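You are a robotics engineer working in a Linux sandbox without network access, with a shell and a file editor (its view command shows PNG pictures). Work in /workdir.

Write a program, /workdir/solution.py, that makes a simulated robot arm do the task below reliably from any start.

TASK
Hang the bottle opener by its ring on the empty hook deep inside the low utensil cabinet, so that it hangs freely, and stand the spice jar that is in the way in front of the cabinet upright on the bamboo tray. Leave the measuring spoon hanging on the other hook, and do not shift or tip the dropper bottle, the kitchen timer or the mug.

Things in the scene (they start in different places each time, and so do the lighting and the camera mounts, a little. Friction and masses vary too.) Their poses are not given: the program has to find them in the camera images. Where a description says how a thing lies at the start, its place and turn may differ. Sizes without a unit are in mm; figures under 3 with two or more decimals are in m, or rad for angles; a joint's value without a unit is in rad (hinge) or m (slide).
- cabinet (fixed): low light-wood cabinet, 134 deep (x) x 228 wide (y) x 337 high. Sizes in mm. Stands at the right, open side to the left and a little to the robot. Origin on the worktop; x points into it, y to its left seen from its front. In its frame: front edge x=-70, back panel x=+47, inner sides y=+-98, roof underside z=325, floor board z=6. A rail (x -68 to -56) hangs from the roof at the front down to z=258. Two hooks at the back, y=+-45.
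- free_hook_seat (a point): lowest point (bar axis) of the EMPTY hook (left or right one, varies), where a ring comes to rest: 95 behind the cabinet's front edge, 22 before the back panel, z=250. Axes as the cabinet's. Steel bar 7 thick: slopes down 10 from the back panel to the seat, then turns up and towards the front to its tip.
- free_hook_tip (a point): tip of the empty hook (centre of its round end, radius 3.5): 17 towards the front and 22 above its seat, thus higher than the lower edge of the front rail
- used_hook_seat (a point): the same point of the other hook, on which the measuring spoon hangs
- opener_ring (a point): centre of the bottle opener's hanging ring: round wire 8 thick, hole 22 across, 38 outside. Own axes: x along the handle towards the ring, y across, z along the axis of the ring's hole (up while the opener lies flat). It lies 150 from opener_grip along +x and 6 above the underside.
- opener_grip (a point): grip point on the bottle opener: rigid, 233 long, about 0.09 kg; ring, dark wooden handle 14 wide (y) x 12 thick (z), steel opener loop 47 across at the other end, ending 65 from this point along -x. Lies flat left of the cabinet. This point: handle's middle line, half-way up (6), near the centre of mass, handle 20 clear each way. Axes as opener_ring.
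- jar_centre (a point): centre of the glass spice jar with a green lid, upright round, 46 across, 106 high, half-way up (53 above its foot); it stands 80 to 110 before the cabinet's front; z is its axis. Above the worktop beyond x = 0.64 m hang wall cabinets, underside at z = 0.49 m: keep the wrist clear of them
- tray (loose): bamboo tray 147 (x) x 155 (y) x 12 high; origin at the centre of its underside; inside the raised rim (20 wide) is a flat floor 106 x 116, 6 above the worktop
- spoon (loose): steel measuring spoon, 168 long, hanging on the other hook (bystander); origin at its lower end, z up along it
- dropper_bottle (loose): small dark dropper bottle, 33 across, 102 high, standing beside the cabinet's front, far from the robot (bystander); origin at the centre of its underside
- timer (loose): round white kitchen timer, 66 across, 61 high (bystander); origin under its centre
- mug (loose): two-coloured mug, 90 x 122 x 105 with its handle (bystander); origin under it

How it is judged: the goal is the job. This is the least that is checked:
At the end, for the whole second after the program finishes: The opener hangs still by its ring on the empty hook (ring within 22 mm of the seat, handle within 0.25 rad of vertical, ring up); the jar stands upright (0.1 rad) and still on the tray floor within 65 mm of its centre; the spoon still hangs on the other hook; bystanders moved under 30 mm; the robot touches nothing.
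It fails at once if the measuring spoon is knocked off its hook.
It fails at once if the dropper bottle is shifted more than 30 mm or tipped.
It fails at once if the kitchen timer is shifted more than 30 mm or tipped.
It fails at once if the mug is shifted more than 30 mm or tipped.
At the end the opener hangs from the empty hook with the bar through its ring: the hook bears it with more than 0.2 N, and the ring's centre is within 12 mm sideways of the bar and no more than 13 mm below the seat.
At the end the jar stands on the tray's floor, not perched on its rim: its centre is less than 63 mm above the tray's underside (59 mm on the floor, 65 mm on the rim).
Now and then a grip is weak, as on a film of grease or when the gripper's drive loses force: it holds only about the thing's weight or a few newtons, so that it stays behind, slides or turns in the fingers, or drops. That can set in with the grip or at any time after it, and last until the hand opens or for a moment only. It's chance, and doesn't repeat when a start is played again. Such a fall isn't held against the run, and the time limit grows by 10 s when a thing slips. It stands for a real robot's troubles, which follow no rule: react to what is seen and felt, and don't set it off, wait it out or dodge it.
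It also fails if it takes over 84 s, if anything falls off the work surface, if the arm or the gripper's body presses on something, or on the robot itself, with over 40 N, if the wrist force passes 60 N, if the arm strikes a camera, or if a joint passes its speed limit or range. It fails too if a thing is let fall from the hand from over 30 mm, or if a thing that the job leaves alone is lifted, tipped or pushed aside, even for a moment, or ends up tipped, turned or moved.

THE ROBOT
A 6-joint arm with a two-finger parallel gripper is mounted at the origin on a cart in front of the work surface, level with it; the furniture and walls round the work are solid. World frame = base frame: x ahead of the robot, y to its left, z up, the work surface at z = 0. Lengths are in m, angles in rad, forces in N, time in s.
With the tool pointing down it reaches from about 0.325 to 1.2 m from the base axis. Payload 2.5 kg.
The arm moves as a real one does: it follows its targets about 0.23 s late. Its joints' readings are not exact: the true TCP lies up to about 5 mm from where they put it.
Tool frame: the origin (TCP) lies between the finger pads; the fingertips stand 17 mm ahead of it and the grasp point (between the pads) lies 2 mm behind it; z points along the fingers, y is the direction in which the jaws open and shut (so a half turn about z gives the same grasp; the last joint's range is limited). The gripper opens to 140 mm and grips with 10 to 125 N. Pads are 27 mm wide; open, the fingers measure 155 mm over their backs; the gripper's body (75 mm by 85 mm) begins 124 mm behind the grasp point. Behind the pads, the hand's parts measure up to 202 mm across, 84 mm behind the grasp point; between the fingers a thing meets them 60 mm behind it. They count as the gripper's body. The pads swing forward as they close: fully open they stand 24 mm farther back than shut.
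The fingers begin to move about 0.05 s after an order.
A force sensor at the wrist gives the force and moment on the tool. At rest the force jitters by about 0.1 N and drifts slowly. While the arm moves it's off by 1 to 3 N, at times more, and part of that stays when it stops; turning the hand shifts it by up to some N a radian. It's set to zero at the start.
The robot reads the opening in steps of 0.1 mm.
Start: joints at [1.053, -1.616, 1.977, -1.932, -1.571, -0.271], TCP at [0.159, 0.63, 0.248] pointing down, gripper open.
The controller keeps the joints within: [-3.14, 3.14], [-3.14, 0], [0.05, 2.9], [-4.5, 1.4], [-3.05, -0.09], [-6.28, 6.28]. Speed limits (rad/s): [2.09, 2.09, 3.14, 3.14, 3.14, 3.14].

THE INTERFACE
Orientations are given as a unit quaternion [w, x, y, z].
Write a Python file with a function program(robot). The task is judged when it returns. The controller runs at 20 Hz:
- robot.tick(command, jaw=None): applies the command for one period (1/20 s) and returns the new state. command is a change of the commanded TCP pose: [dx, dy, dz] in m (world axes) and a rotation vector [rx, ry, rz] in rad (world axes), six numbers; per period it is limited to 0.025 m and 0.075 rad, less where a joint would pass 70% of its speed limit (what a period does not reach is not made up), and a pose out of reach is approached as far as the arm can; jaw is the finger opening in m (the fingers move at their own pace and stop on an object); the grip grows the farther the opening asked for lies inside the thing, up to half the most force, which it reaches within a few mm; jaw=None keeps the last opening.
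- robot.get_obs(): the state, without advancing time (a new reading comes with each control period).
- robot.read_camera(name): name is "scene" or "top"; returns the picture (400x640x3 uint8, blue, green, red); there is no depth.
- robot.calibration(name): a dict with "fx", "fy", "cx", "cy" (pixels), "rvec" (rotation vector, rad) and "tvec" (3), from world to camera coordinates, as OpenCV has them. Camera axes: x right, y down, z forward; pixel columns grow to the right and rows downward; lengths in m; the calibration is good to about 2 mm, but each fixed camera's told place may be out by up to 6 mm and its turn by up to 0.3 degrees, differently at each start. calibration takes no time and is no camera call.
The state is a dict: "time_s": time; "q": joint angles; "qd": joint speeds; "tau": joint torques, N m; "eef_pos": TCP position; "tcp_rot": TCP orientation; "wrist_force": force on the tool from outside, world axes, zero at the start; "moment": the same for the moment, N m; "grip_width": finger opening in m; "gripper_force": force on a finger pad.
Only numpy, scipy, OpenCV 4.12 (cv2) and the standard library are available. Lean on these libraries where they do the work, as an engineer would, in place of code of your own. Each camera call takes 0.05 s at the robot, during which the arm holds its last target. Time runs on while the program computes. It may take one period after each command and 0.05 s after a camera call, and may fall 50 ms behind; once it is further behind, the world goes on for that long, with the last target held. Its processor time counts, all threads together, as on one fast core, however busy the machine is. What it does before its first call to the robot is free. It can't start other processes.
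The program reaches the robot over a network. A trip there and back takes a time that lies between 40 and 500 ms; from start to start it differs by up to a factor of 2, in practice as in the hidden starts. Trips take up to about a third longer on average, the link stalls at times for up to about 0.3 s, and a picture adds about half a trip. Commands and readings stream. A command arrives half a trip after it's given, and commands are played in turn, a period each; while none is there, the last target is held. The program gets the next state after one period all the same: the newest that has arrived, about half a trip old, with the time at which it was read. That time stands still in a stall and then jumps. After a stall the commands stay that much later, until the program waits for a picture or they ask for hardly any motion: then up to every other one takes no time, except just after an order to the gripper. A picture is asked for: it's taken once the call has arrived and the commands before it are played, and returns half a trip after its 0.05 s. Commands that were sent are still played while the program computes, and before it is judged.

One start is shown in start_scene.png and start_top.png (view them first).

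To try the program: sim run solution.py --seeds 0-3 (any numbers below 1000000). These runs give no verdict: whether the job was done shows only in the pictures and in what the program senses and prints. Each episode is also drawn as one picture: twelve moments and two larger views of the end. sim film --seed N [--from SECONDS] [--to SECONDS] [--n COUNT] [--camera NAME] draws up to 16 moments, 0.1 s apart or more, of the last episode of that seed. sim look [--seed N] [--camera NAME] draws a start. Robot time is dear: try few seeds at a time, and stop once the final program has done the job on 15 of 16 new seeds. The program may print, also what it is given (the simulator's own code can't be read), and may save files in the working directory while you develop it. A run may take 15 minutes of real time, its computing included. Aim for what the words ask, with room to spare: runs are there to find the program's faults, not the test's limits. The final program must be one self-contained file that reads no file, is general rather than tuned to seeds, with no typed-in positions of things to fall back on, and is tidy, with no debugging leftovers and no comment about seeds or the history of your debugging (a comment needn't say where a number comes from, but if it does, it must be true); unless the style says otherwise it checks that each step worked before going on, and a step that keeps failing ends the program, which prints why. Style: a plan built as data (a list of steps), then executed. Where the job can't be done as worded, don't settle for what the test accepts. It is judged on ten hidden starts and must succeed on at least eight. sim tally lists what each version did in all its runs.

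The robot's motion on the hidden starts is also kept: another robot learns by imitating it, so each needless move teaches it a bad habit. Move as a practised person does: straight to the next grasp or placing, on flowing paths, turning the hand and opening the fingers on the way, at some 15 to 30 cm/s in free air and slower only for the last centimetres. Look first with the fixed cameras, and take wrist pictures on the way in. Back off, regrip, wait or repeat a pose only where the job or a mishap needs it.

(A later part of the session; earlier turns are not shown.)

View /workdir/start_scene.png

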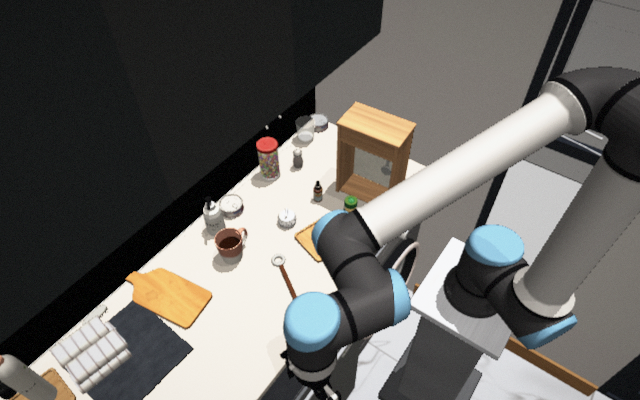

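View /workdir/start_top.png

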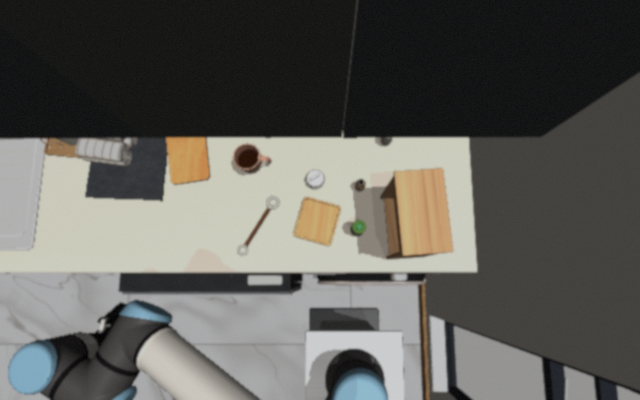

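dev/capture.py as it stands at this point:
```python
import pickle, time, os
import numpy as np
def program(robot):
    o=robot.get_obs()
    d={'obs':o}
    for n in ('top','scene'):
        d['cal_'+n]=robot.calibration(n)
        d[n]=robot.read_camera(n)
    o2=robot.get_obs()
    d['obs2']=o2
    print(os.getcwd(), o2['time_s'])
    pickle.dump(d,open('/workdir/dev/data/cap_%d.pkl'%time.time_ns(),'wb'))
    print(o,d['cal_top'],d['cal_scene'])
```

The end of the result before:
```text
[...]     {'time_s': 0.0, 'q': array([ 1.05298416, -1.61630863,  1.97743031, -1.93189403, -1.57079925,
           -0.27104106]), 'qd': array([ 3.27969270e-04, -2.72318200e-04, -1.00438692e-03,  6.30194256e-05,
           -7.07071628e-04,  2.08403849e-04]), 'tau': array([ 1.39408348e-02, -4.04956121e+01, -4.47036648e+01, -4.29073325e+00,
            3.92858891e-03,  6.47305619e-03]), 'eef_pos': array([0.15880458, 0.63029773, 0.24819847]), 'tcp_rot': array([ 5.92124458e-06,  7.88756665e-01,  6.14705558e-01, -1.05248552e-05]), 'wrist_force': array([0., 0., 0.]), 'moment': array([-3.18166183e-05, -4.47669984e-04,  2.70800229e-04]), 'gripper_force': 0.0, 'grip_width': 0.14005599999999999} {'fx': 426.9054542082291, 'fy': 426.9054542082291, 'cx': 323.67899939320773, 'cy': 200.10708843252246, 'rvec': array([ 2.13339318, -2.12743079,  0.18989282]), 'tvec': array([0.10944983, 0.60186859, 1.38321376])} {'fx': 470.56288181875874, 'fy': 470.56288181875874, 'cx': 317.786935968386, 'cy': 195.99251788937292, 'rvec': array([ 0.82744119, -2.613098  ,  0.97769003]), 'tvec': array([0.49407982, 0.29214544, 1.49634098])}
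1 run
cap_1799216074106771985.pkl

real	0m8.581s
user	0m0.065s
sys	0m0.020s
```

```bash
cd /workdir; sed -i '/print(o,d/d' dev/capture.py; sim run dev/capture.py --seeds 1-11 | grep -v peaks | tr '\n' ' '; cd dev/data; i=0; for f in cap_*.pkl; do mv $f s$i.pkl; i=$((i+1)); done; cd ../..; python3 -c "
import pickle,cv2,numpy as np
np.set_printoptions(precision=3,suppress=True)
for s in range(12):
    d=pickle.load(open(f'dev/data/s{s}.pkl','rb'))
    diffs=[np.abs(d['top'].astype(float)-cv2.imread(f'dev/looks/s{k}_top.png')).mean() for k in range(12)]
    print(s,np.argmin(diffs),round(min(diffs),2),end=' ')
    for n in ('top','scene'):
        c=d['cal_'+n];R=cv2.Rodrigues(c['rvec'])[0]
        print(n,-R.T@c['tvec'],R[2],round(c['fx'],1),round(c['cx'],1),round(c['cy'],1),end=' ')
    print(d['obs']['eef_pos'])
"
```

```text
seed 1: ran (1.56 s)   printed:     /workdir 0.225 seed 2: ran (1.73 s)   printed:     /workdir 0.3917 seed 3: ran (1.61 s)   printed:     /workdir 0.2667 seed 4: ran (1.55 s)   printed:     /workdir 0.2167 seed 5: ran (1.82 s)   printed:     /workdir 0.4833 seed 6: ran (1.61 s)   printed:     /workdir 0.275 seed 7: ran (1.62 s)   printed:     /workdir 0.2917 seed 8: ran (1.64 s)   printed:     /workdir 0.3083 seed 9: ran (1.65 s)   printed:     /workdir 0.3167 seed 10: ran (1.57 s)   printed:     /workdir 0.25 seed 11: ran (1.54 s)   printed:     /workdir 0.2167 11 run 0 0 1.36 top [0.35  0.114 1.467] [ 0.175 -0.002 -0.985] 426.9 323.7 200.1 scene [-0.064  0.9    1.325] [ 0.394 -0.53  -0.751] 470.6 317.8 196.0 [0.159 0.63  0.248]
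1 1 1.45 top [0.35  0.103 1.462] [ 0.151 -0.007 -0.989] 426.9 323.7 200.1 scene [-0.047  0.918  1.327] [ 0.412 -0.518 -0.749] 470.6 317.8 196.0 [0.159 0.63  0.248]
2 3 1.41 top [0.352 0.095 1.486] [ 0.158  0.003 -0.987] 426.9 323.7 200.1 scene [-0.059  0.911  1.338] [ 0.406 -0.522 -0.75 ] 470.6 317.8 196.0 [0.159 0.63  0.248]
3 2 1.53 top [0.336 0.095 1.491] [ 0.17   0.003 -0.985] 426.9 323.7 200.1 scene [-0.068  0.899  1.333] [ 0.404 -0.522 -0.751] 470.6 317.8 196.0 [0.159 0.63  0.248]
4 4 1.44 top [0.352 0.101 1.459] [ 0.177 -0.009 -0.984] 426.9 323.7 200.1 scene [-0.052  0.922  1.349] [ 0.399 -0.525 -0.752] 470.6 317.8 196.0 [0.159 0.63  0.248]
5 5 1.55 top [0.327 0.101 1.489] [ 0.182 -0.004 -0.983] 426.9 323.7 200.1 scene [-0.057  0.927  1.326] [ 0.421 -0.531 -0.735] 470.6 317.8 196.0 [0.159 0.63  0.248]
6 6 1.46 top [0.335 0.083 1.49 ] [ 0.167  0.005 -0.986] 426.9 323.7 200.1 scene [-0.046  0.928  1.35 ] [ 0.404 -0.529 -0.746] 470.6 317.8 196.0 [0.159 0.63  0.248]
7 7 1.59 top [0.352 0.112 1.459] [ 0.158 -0.027 -0.987] 426.9 323.7 200.1 scene [-0.077  0.906  1.322] [ 0.422 -0.533 -0.733] 470.6 317.8 196.0 [0.159 0.63  0.248]
8 8 1.46 top [0.326 0.108 1.481] [ 0.186 -0.015 -0.982] 426.9 323.7 200.1 scene [-0.078  0.919  1.345] [ 0.427 -0.526 -0.735] 470.6 317.8 196.0 [0.159 0.63  0.248]
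9 9 1.49 top [0.324 0.097 1.486] [ 0.185  0.013 -0.983] 426.9 323.7 200.1 scene [-0.067  0.932  1.325] [ 0.399 -0.55  -0.733] 470.6 317.8 196.0 [0.159 0.63  0.248]
10 10 1.27 top [0.339 0.098 1.493] [ 0.168 -0.014 -0.986] 426.9 323.7 200.1 scene [-0.077  0.921  1.324] [ 0.419 -0.526 -0.74 ] 470.6 317.8 196.0 [0.159 0.63  0.248]
11 11 1.45 top [0.328 0.1   1.46 ] [ 0.192  0.001 -0.981] 426.9 323.7 200.1 scene [-0.076  0.923  1.346] [ 0.408 -0.52  -0.751] 470.6 317.8 196.0 [0.159 0.63  0.248]
```

```bash
cd /workdir/dev/data; mv s2.pkl t; mv s3.pkl s2.pkl; mv t s3.pkl; cd ../..; cat > dev/common.py <<'E'
import pickle,cv2,numpy as np
np.set_printoptions(precision=4,suppress=True,linewidth=200)
def load(s): return pickle.load(open(f'/workdir/dev/data/s{s}.pkl','rb'))
def proj(c,P):
    R=cv2.Rodrigues(c['rvec'])[0];Q=P@R.T+c['tvec']
    return np.stack([c['fx']*Q[...,0]/Q[...,2]+c['cx'],c['fy']*Q[...,1]/Q[...,2]+c['cy']],-1)
def ortho(img,c,z,x0=0.7,x1=0.2,y0=0.7,y1=-0.4,res=0.001):
    X,Y=np.meshgrid(np.arange(x0,x1,-res),np.arange(y0,y1,-res),indexing='ij')
    uv=proj(c,np.stack([X,Y,X*0+z],-1)).astype(np.float32)
    return cv2.remap(img,uv[...,0],uv[...,1],cv2.INTER_CUBIC)
E
python3 -c "
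import sys;sys.path.insert(0,'dev')
from common import *
rows=[]
for s in (4,11):
    d=load(s)
    rows.append(np.hstack([ortho(d[n],d['cal_'+n],0.006,y0=0.55) for n in ('top','scene')]))
    rows.append(np.hstack([ortho(d[n],d['cal_'+n],0.337,y0=0.55) for n in ('top','scene')]))
cv2.imwrite('/tmp/a.png',np.vstack(rows))
ims=[cv2.resize(load(s)['scene'][85:225,315:445],None,fx=5,fy=5,interpolation=cv2.INTER_NEAREST) for s in (2,4,5,6,7,11)]
cv2.imwrite('/tmp/b.png',np.vstack([np.hstack(ims[:3]),np.hstack(ims[3:])]))
"
```

View /tmp/a.png

View /tmp/b.png

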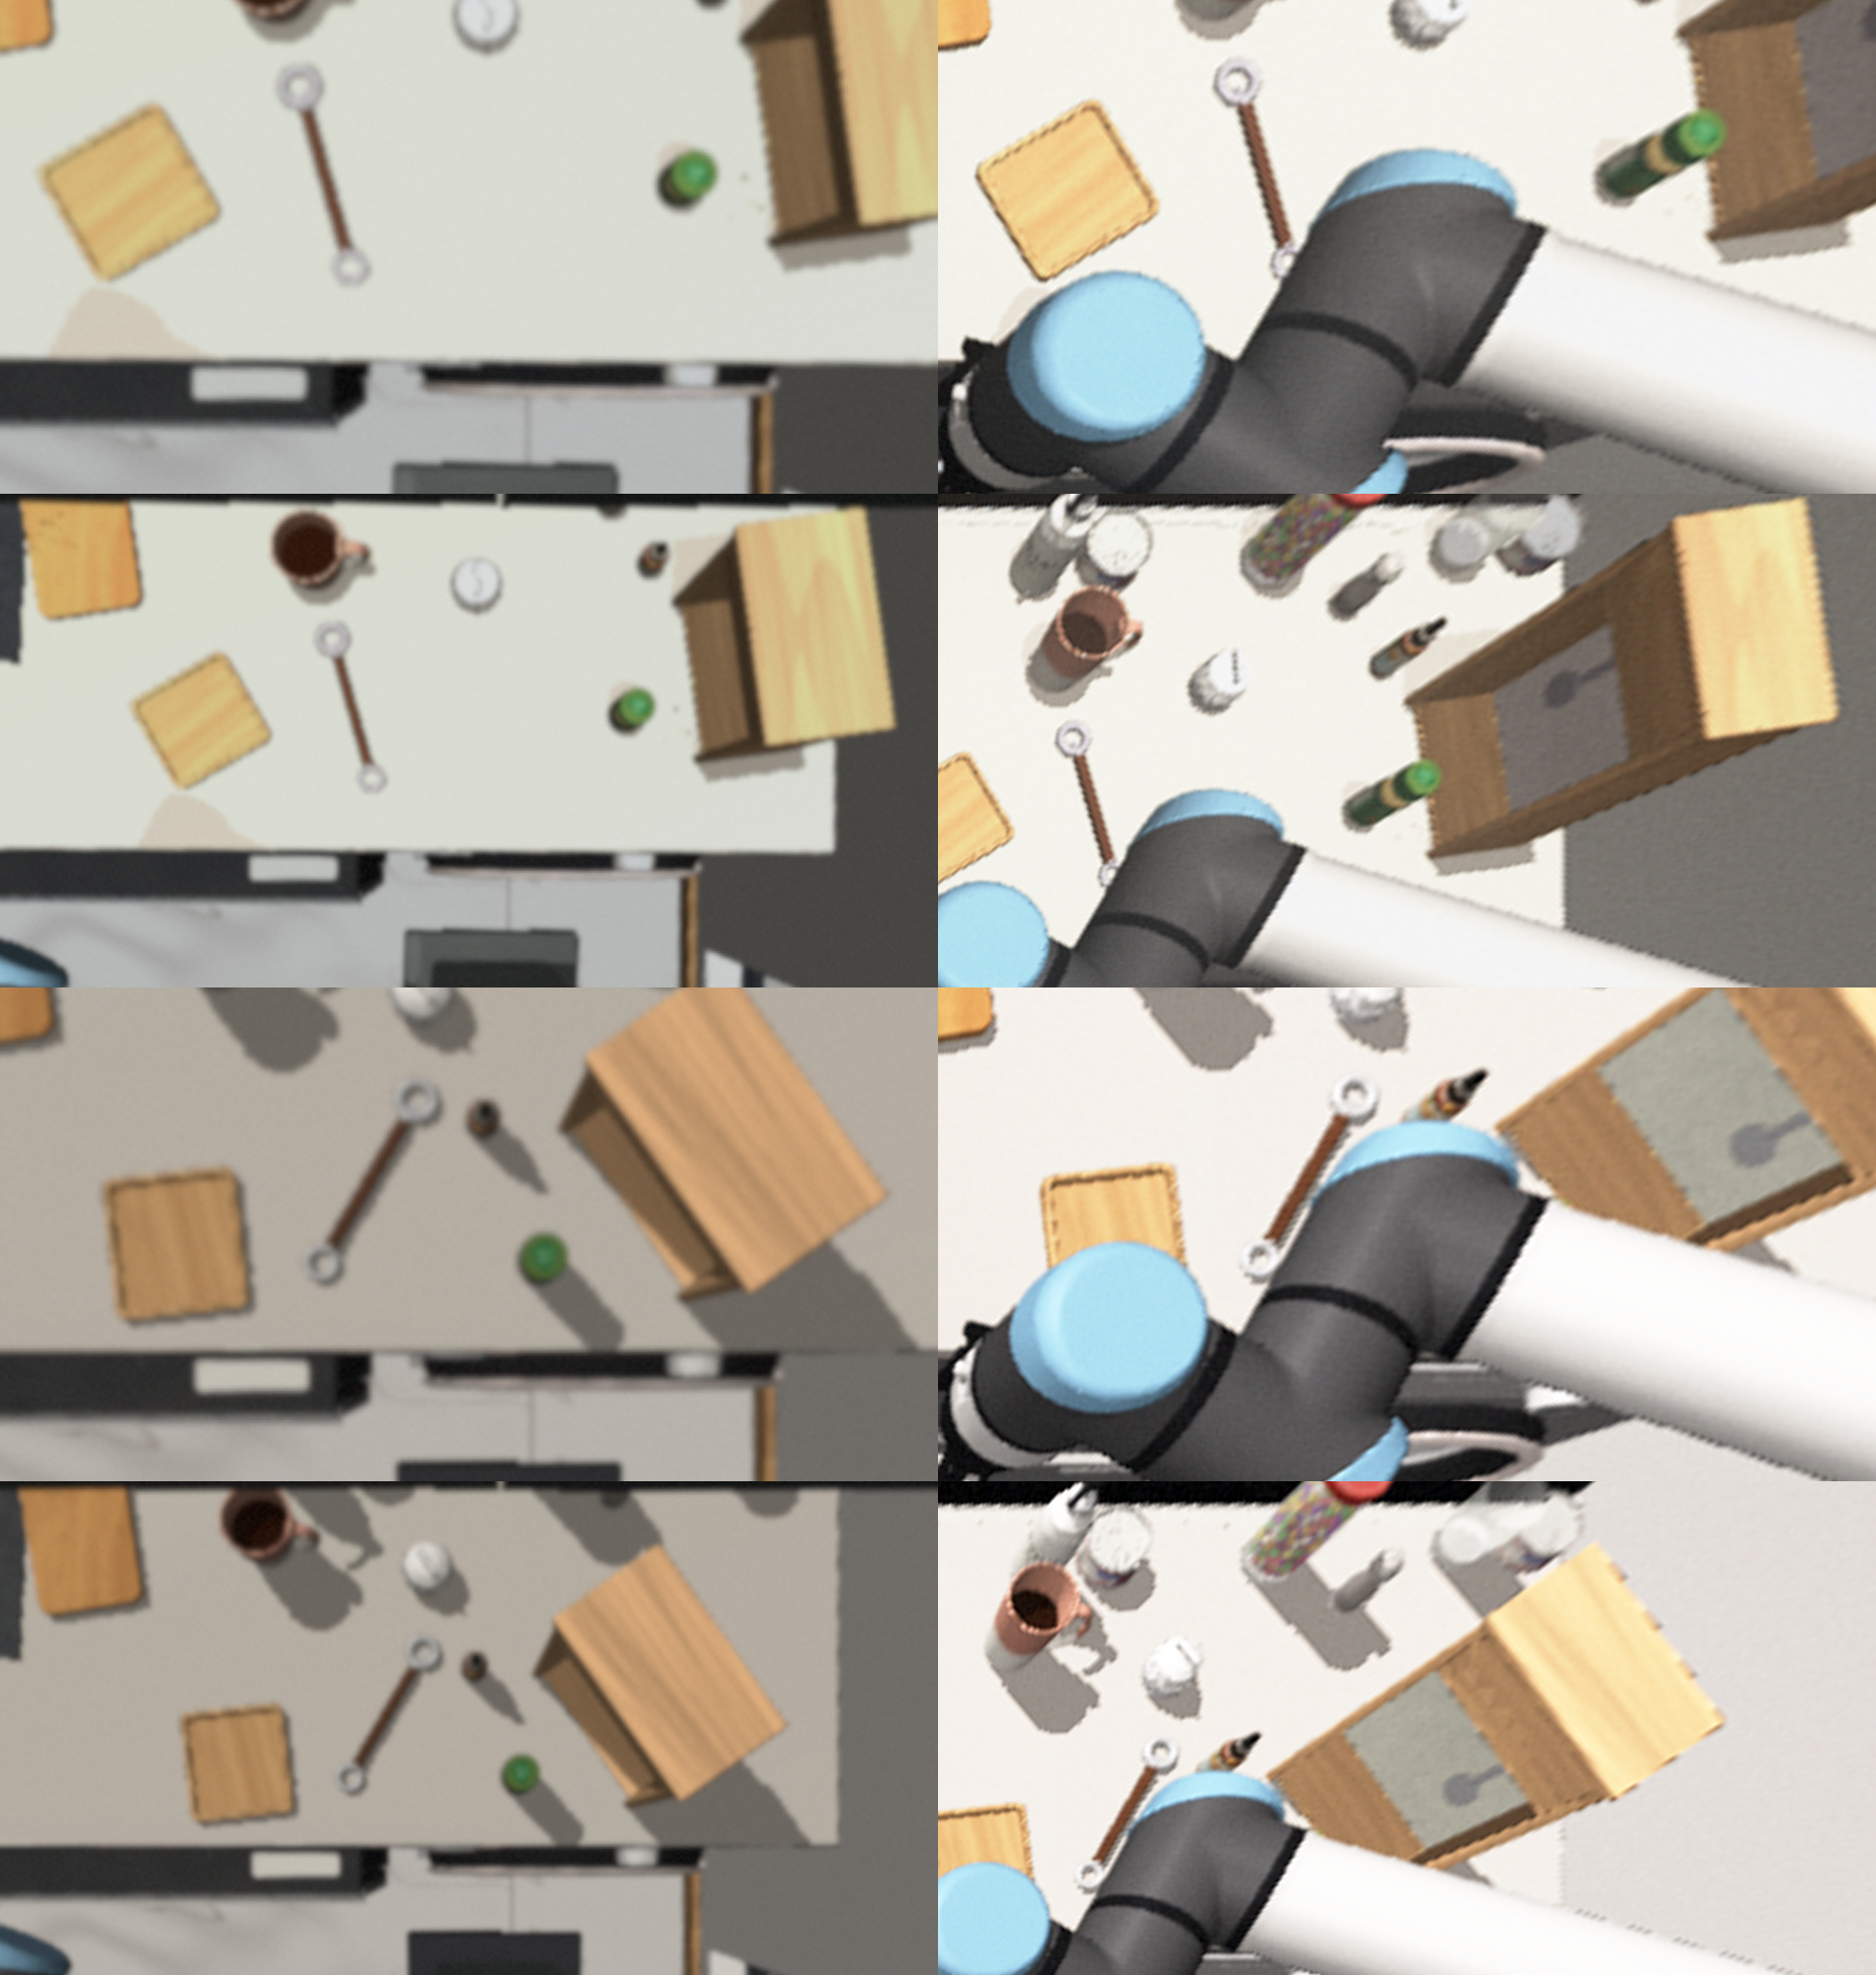

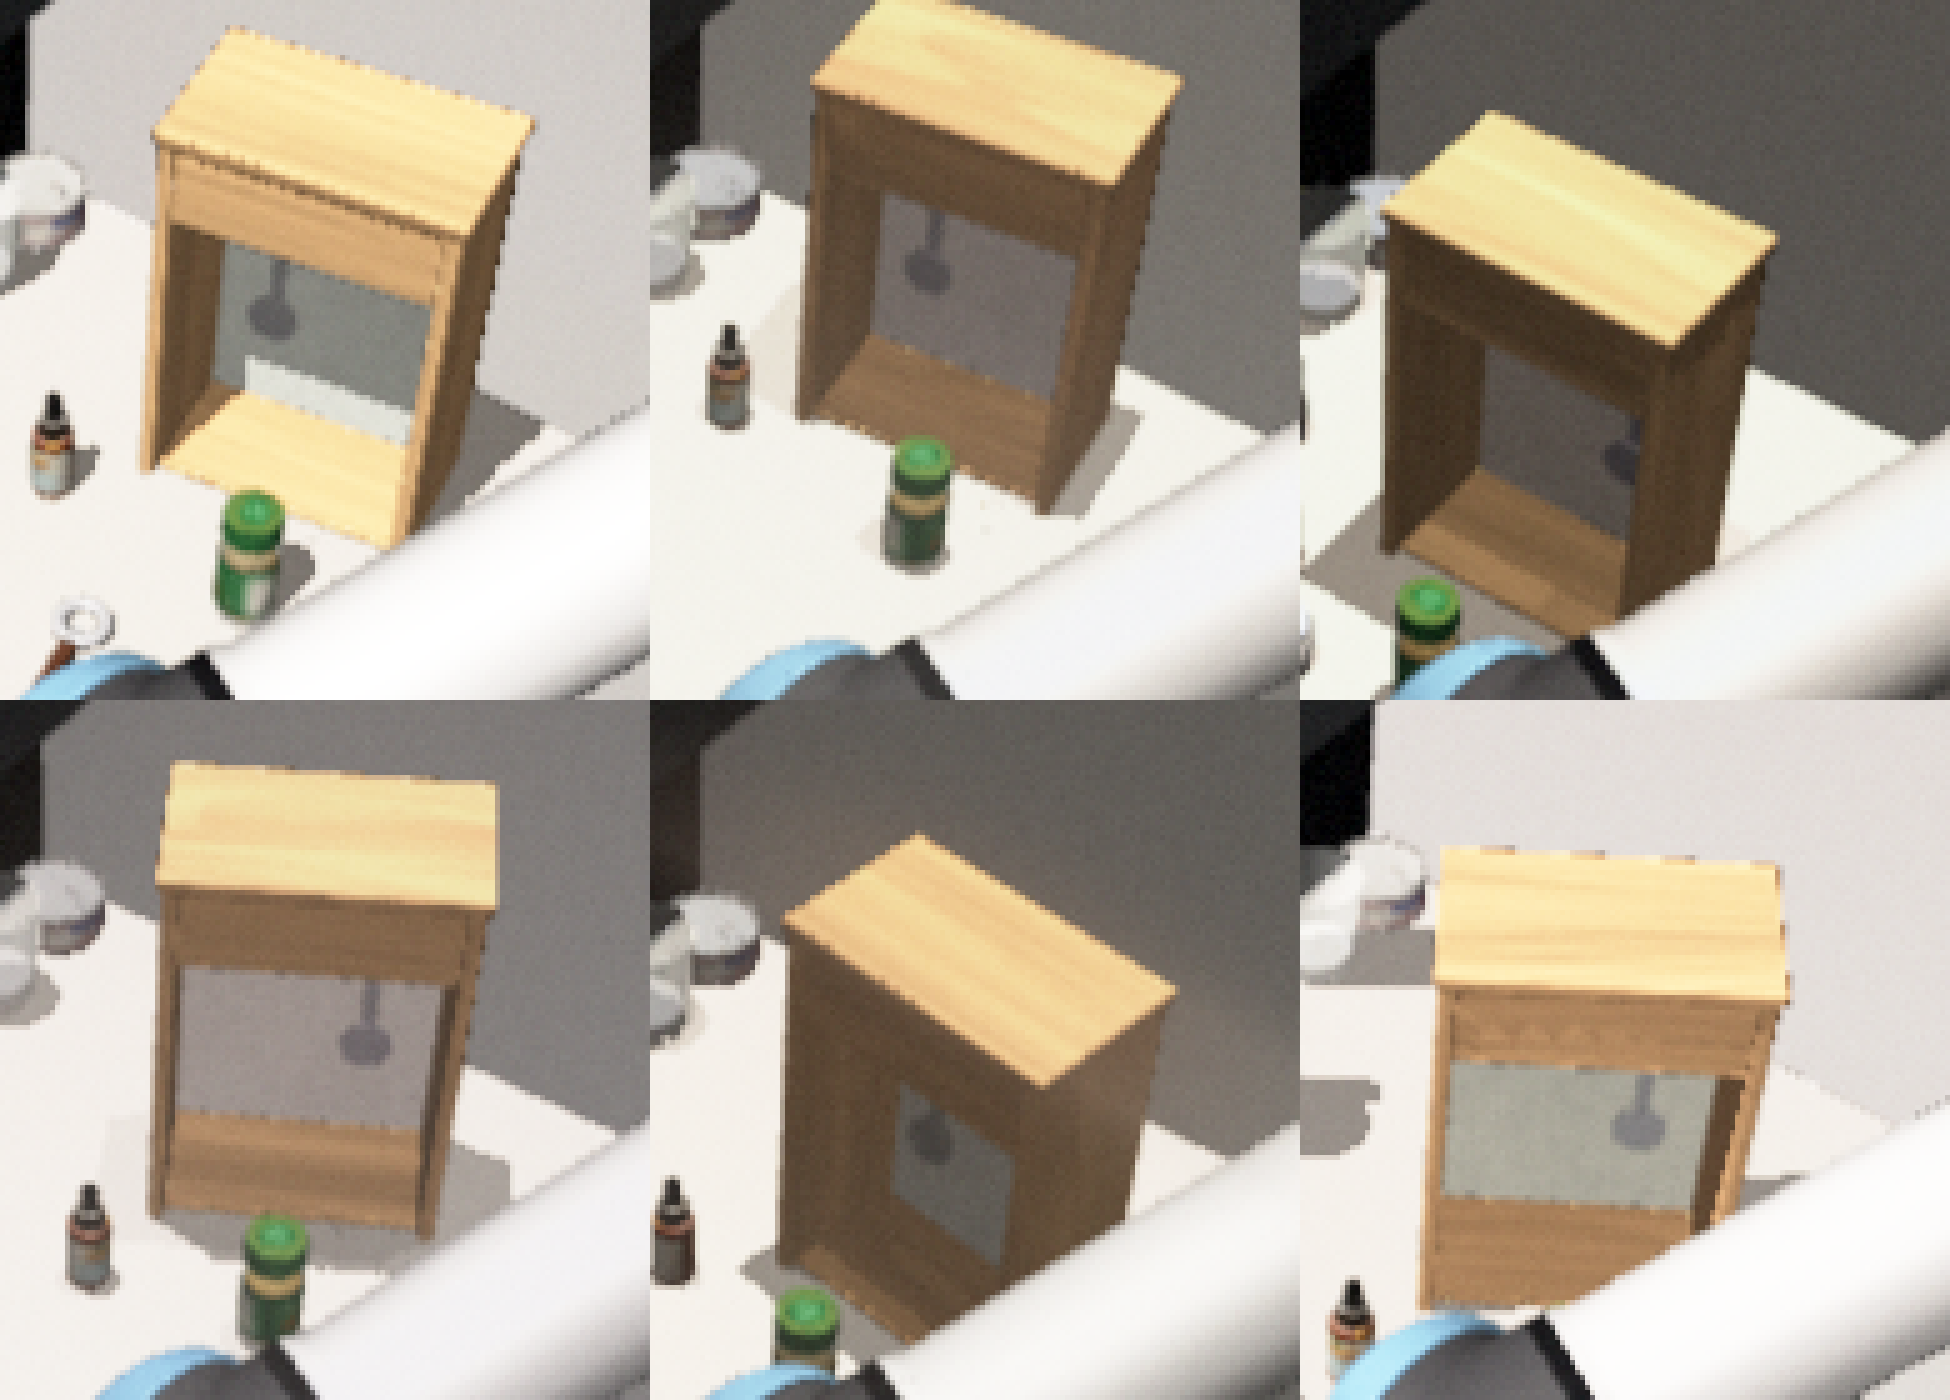

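```bash
cd /workdir; cat > dev/roof.py <<'E'
import sys;sys.path.insert(0,'/workdir/dev')
from common import *
from scipy.optimize import least_squares
from scipy.spatial.transform import Rotation as Rot
def woodiness(img):
    f=img.astype(np.float32)+8
    return (f[...,2]-f[...,0])/(f[...,2]+f[...,0])
def coarse(d):
    res=.004;x0,y0=.85,.25
    ms=[]
    for n in ('top','scene'):
        t=ortho(d[n],d['cal_'+n],0,x0=.7,x1=.35,y0=.6,y1=-.2,res=.01).reshape(-1,3)
        white=np.percentile(t,70,axis=0)
        o=ortho(d[n],d['cal_'+n],.337,x0=x0,x1=.15,y0=y0,y1=-.55,res=res)/white*200
        ms.append(((woodiness(o)>.08)&(o[...,2]>150)).astype(np.float32))
    m=ms[0]+ms[1]
    best=(-1e9,)
    g=np.arange(-38,39)*-res;X,Y=np.meshgrid(g,g,indexing='ij')
    for yaw in np.radians(np.arange(-120,-30,3)):
        a=np.abs(X*np.cos(yaw)+Y*np.sin(yaw))-.067;b=np.abs(-X*np.sin(yaw)+Y*np.cos(yaw))-.114
        e=np.maximum(a,b);k=((e<0)*1.-((e>0)&(e<.016))*1.).astype(np.float32)
        r=cv2.filter2D(m,-1,k,borderType=cv2.BORDER_CONSTANT);_,v,_,l=cv2.minMaxLoc(r)
        if v>best[0]:best=(v,x0-l[1]*res,y0-l[0]*res,yaw)
    return np.array(best[1:])
def toW(p,P):
    c,s=np.cos(p[2]),np.sin(p[2]);return P@np.array([[c,s,0],[-s,c,0],[0,0,1]])+[p[0],p[1],0]
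def edge(img,c,A,B,rng=3,n=20):
    P=A+np.linspace(.1,.9,n)[:,None]*(B-A);uv=proj(c,P);t=uv[-1]-uv[0];t/=np.linalg.norm(t);nr=np.array([t[1],-t[0]])
    s=np.arange(-rng,rng+.01,.25);q=(uv[:,None]+s[None,:,None]*nr).astype(np.float32)
    pr=cv2.remap(cv2.GaussianBlur(img.astype(np.float32),(0,0),.6),q[...,0],q[...,1],cv2.INTER_CUBIC)
    g=np.linalg.norm(np.gradient(pr,axis=1),axis=2);w=np.clip(g-.6*g.max(1,keepdims=True),0,None)
    return uv+((w*s).sum(1)/w.sum(1))[:,None]*nr
def rect(hx,hy): return np.array([[-hx,-hy,.337],[hx,-hy,.337],[hx,hy,.337],[-hx,hy,.337]])
def fit(d,n,p0):
    c=d['cal_'+n];p=np.r_[p0,.067,.114]
    for it in range(3):
        W=toW(p,rect(*p[3:]));E=[edge(d[n],c,W[i],W[(i+1)%4],rng=5 if it==0 else 3) for i in range(4)]
        def f(p):
            u=proj(c,toW(p,rect(*p[3:])));r=[]
            for i in range(4):
                t=u[(i+1)%4]-u[i];t/=np.linalg.norm(t);r.append((E[i]-u[i])@[t[1],-t[0]])
            return np.concatenate(r)
        o=least_squares(f,p,loss='soft_l1',f_scale=.3);p=o.x
    return p,o.fun.std()
if __name__=='__main__':
  out={}
  for s in range(12):
    d=load(s);p0=coarse(d);a,ea=fit(d,'top',p0);b,eb=fit(d,'scene',p0);out[s]=(a,b)
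    k=np.array([1e3,1e3,57.3,2e3,2e3])
    print(s,(p0*k[:3]).round(0),(a*k).round(1),((b-a)*k)[:3].round(1),(b*k)[3:].round(1),round(ea,2),round(eb,2))
  pickle.dump(out,open('/workdir/dev/roof.pkl','wb'))
E
python3 dev/roof.py
```

```text
0 [ 558. -190.  -81.] [ 558.3 -190.8  -80.6  133.2  227.7] [-15.    5.9   0.2] [133.6 224.7] 0.16 0.14
1 [ 526. -226.  -66.] [ 522.6 -227.5  -64.9  132.4  226.5] [4.6 3.  0. ] [133.2 224.8] 0.52 0.18
2 [ 538. -254.  -78.] [ 542.  -252.3  -79.6  132.9  227.5] [-12.1  20.    0.2] [136.3 224.4] 0.09 0.29
3 [ 534. -282.  -69.] [ 529.1 -283.9  -69.5  134.1  228.1] [4.  3.5 0. ] [136.9 227.5] 0.11 0.13
4 [ 570. -278.  -81.] [ 571.  -274.3  -82.1  133.3  236.9] [ 3.  -3.4  0.7] [135.1 226.9] 0.87 0.09
5 [ 558. -126.  -90.] [ 549.7 -127.8  -89.8  133.4  228.1] [ 8.7 -0.2  0.3] [134.9 228.2] 0.4 0.42
6 [ 558. -230.  -60.] [ 553.9 -232.2  -61.2  134.4  229.2] [ 6.3  3.5 -0.1] [135.2 226.7] 0.45 0.16
7 [ 502. -150.  -99.] [ 501.9 -150.5  -98.7  133.6  232.4] [-8.   6.6 -0.4] [132.8 226. ] 0.3 0.1
8 [ 510. -262.  -66.] [ 505.  -262.7  -65.6  134.5  229.2] [ 9.2 -2.7  0.1] [137.3 227.1] 0.49 0.15
9 [ 522. -238.  -81.] [ 524.9 -243.4  -79.4  134.1  228.5] [-11.1   7.7   0.3] [133.4 225.8] 0.53 0.1
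10 [ 558. -194.  -78.] [ 557.5 -195.1  -78.5  132.5  230.9] [ 0.3  2.6 -0.4] [134.6 226.9] 0.34 0.11
11 [ 506. -126.  -54.] [ 507.2 -127.8  -54.9  132.9  226.7] [4.7 4.  0.5] [136.5 232.5] 0.37 0.79
```

```bash
cd /workdir; cat > dev/v1.py <<'E'
from roof import *
out=pickle.load(open('/workdir/dev/roof.pkl','rb'))
def plane(img,c,p,o,ex,ey,w,h,res=.001):
    U,V=np.meshgrid(np.arange(w)*res,np.arange(h)*res)
    P=np.array(o)+U[...,None]*np.array(ex)+V[...,None]*np.array(ey)
    uv=proj(c,toW(p,P)).astype(np.float32);return cv2.remap(img,uv[...,0],uv[...,1],cv2.INTER_CUBIC)
rows=[]
for s in (0,1,4,6,7,11):
    d=load(s);a,b=out[s]
    r=[plane(d['top'],d['cal_top'],a,(.1,.15,.337),(0,-1,0),(-1,0,0),300,380),plane(d['scene'],d['cal_scene'],b,(.1,.15,.337),(0,-1,0),(-1,0,0),300,380)]
    r.append(plane(d['scene'],d['cal_scene'],b,(-.063,.15,.36),(0,-1,0),(0,0,-1),300,380))
    r.append(plane(d['scene'],d['cal_scene'],b,(.03,.15,.36),(0,-1,0),(0,0,-1),300,380))
    rows.append(np.vstack(r))
cv2.imwrite('/tmp/a.png',np.hstack(rows))
E
cd dev; python3 v1.py
```

View /tmp/a.png

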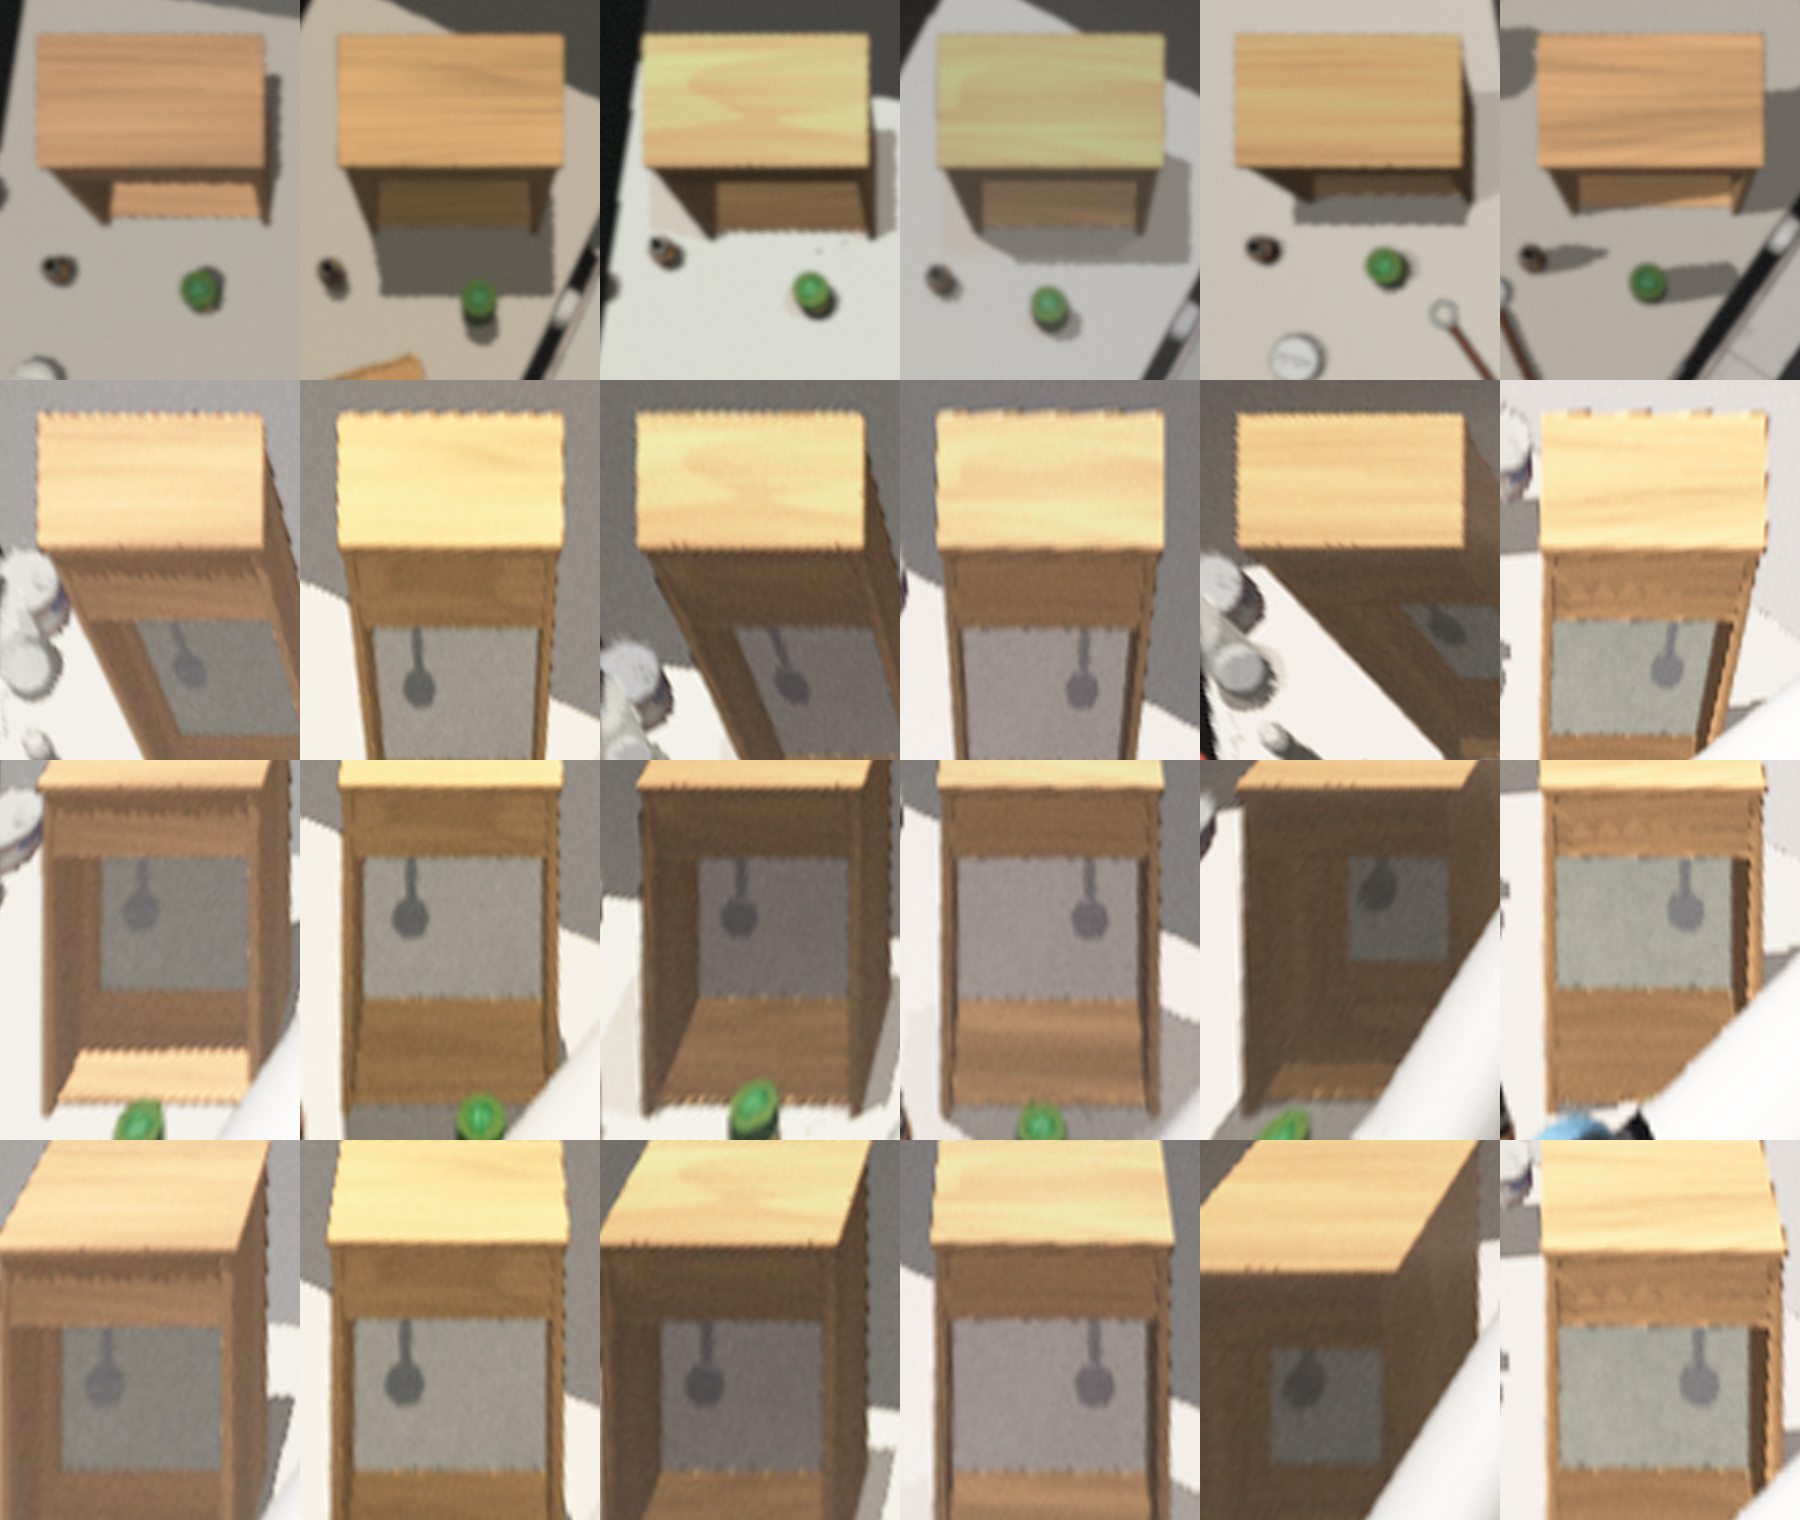

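```bash
cd /workdir/dev; cat > shape.py <<'E'
from roof import *
out=pickle.load(open('/workdir/dev/roof.pkl','rb'))
def edge2(ch,c,A,B,sign,rng=3,n=20,blur=.6):
    P=A+np.linspace(0,1,n)[:,None]*(B-A);uv=proj(c,P);t=uv[-1]-uv[0];t/=np.linalg.norm(t);nr=np.array([t[1],-t[0]])
    s=np.arange(-rng,rng+.01,.25);q=(uv[:,None]+s[None,:,None]*nr).astype(np.float32)
    pr=cv2.remap(cv2.GaussianBlur(ch,(0,0),blur),q[...,0],q[...,1],cv2.INTER_CUBIC)
    g=np.abs(np.gradient(pr,axis=1));w=np.clip(g-.6*g.max(1,keepdims=True),0,None)
    return uv+((w*s).sum(1)/w.sum(1))[:,None]*nr
res=[]
for s in range(12):
    d=load(s);c=d['cal_scene'];p=out[s][1];img=d['scene'].astype(np.float32);ch=woodiness(d['scene'])
    if s==11: continue
    R=cv2.Rodrigues(c['rvec'])[0];C=-R.T@c['tvec']
    def meas(A,B,dirn):
        A=np.array(A);B=np.array(B);dirn=np.array(dirn,float)
        E=edge2(ch,c,toW(p,A),toW(p,B),1)
        def f(k):
            u=proj(c,toW(p,np.array([A,B])+k*dirn));t=u[1]-u[0];t/=np.linalg.norm(t);return (E-u[0])@[t[1],-t[0]]
        return least_squares(f,[0.],loss='soft_l1',f_scale=.2).x[0]*1e3
    cc=toW([0,0,-p[2]],C-[p[0],p[1],0]);az=np.degrees(np.arctan2(-cc[1],-cc[0]))
    k=cc[1]/cc[0]
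    r=[az,52+meas((.052,.08,.006),(.052,.0,.006),(1,0,0)),
       98+meas((.052,.098,.02),(.052,.098,.12),(0,1,0)),
       -58+meas((-.058,.08-.11*k,.258),(-.058,-.07,.258),(1,0,0)),
       -98+meas((-.058,-.098,.16),(-.058,-.098,.245),(0,1,0)),
       108+meas((-.058,.108,.03),(-.058,.108,.2),(0,1,0))]
    # spoon
    best=None
    U,V=np.meshgrid(np.arange(-.03,.0301,.001),np.arange(-.03,.0301,.001))
    sg=1 if s in(0,1,2,3,4,7,10) else -1
    P=np.stack([U*0+.03,sg*.045+U,.115+V],-1);uv=proj(c,toW(p,P)).astype(np.float32)
    g=cv2.remap(img[...,1],uv[...,0],uv[...,1],cv2.INTER_CUBIC)
    ker=((np.hypot(U,V)<.018)*1.)[6:-6,6:-6].astype(np.float32)
    m=cv2.matchTemplate(g,1-ker,cv2.TM_CCOEFF_NORMED);_,v,_,l=cv2.minMaxLoc(m)
    r+=[sg*45+l[0]-6,115+l[1]-6,v]
    res.append(r)
res=np.array(res);print(res[np.argsort(res[:,0])].round(1))
E
python3 shape.py
```

```text
[[  -1.1   53.6   99.7  -57.1 -105.9  109.1  -45.   114.     0.8]
 [   1.5   54.    98.9  -56.5 -102.6  108.5   46.   116.     0.8]
 [   2.1   54.2   99.4  -58.  -103.   109.9  -44.   115.     0.8]
 [   5.9   53.9   99.2  -58.2  -98.1  109.7   46.   116.     0.8]
 [  15.5   53.8   99.4  -57.2  -96.7  109.3  -43.   112.     0.9]
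 [  17.2   57.3   98.   -55.9  -95.5  109.4   45.   117.     0.8]
 [  18.5   52.6   99.6  -58.3  -96.3  112.    46.   114.     0.8]
 [  19.    53.8   97.8  -57.4  -96.7  109.7   46.   114.     0.8]
 [  19.6   53.1   97.8  -57.9  -95.7  109.9   45.   116.     0.8]
 [  29.7   54.3   98.1  -58.6  -96.3  110.7  -41.   113.     0.8]
 [  37.7   53.3   97.4  -58.9  -94.3  111.4   47.   113.     0.8]]
```

```bash
cd /workdir/dev; cat > op.py <<'E'
from roof import *
def findop(d):
    c=d['cal_top'];res=.002
    o=ortho(d['top'],c,.009,x0=.76,x1=.3,y0=.7,y1=-.35,res=res).astype(np.float32)
    white=np.median(o.reshape(-1,3),axis=0);o=o/white
    dark=1-np.clip(o.mean(2),0,1)
    g=np.arange(-42,43)*-res;X,Y=np.meshgrid(g,g,indexing='ij');best=(-1,)
    for yaw in np.radians(np.arange(0,180,3)):
        a=np.abs(X*np.cos(yaw)+Y*np.sin(yaw));b=(-X*np.sin(yaw)+Y*np.cos(yaw))
        mid=((a<.074)&(abs(b)<.005))*1.;l=((a<.074)&(abs(b-.018)<.004))*1.
        M=cv2.filter2D(dark,-1,mid/mid.sum());L=cv2.filter2D(dark,-1,l/l.sum());R=cv2.filter2D(dark,-1,l[::-1,::-1]/l.sum())
        _,v,_,loc=cv2.minMaxLoc(M-np.maximum(L,R))
        if v>best[0]:best=(v,.76-loc[1]*res,.7-loc[0]*res,yaw)
    return best
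def plane(img,c,p,o,ex,ey,w,h,res=.001):
    U,V=np.meshgrid(np.arange(w)*res,np.arange(h)*res)
    P=np.array(o)+U[...,None]*np.array(ex)+V[...,None]*np.array(ey)
    uv=proj(c,toW(p,P)).astype(np.float32);return cv2.remap(img,uv[...,0],uv[...,1],cv2.INTER_CUBIC)
if __name__=='__main__':
  rows=[]
  for s in range(12):
    d=load(s);b=findop(d);print(s,np.round(b,3))
    rows.append(np.hstack([plane(d[n],d['cal_'+n],b[1:],(-.14,.04,.008),(1,0,0),(0,-1,0),560,160,.0005) for n in ('top','scene')]))
  cv2.imwrite('/tmp/a.png',np.vstack(rows))
E
time python3 op.py
```

View /tmp/a.png

```text
0 [0.667 0.328 0.04  1.623]
1 [ 0.65   0.322 -0.042  1.571]
2 [0.629 0.33  0.02  1.571]
3 [ 0.668  0.326 -0.054  1.571]
4 [ 0.613  0.32  -0.01   1.571]
5 [0.583 0.322 0.022 1.571]
6 [0.467 0.458 0.184 1.047]
7 [ 0.628  0.328 -0.046  1.571]
8 [0.588 0.322 0.01  1.623]
9 [0.578 0.476 0.212 2.827]
10 [0.53  0.324 0.026 1.623]
11 [0.584 0.5   0.174 2.618]

real	0m22.041s
user	0m22.331s
sys	0m0.468s
```

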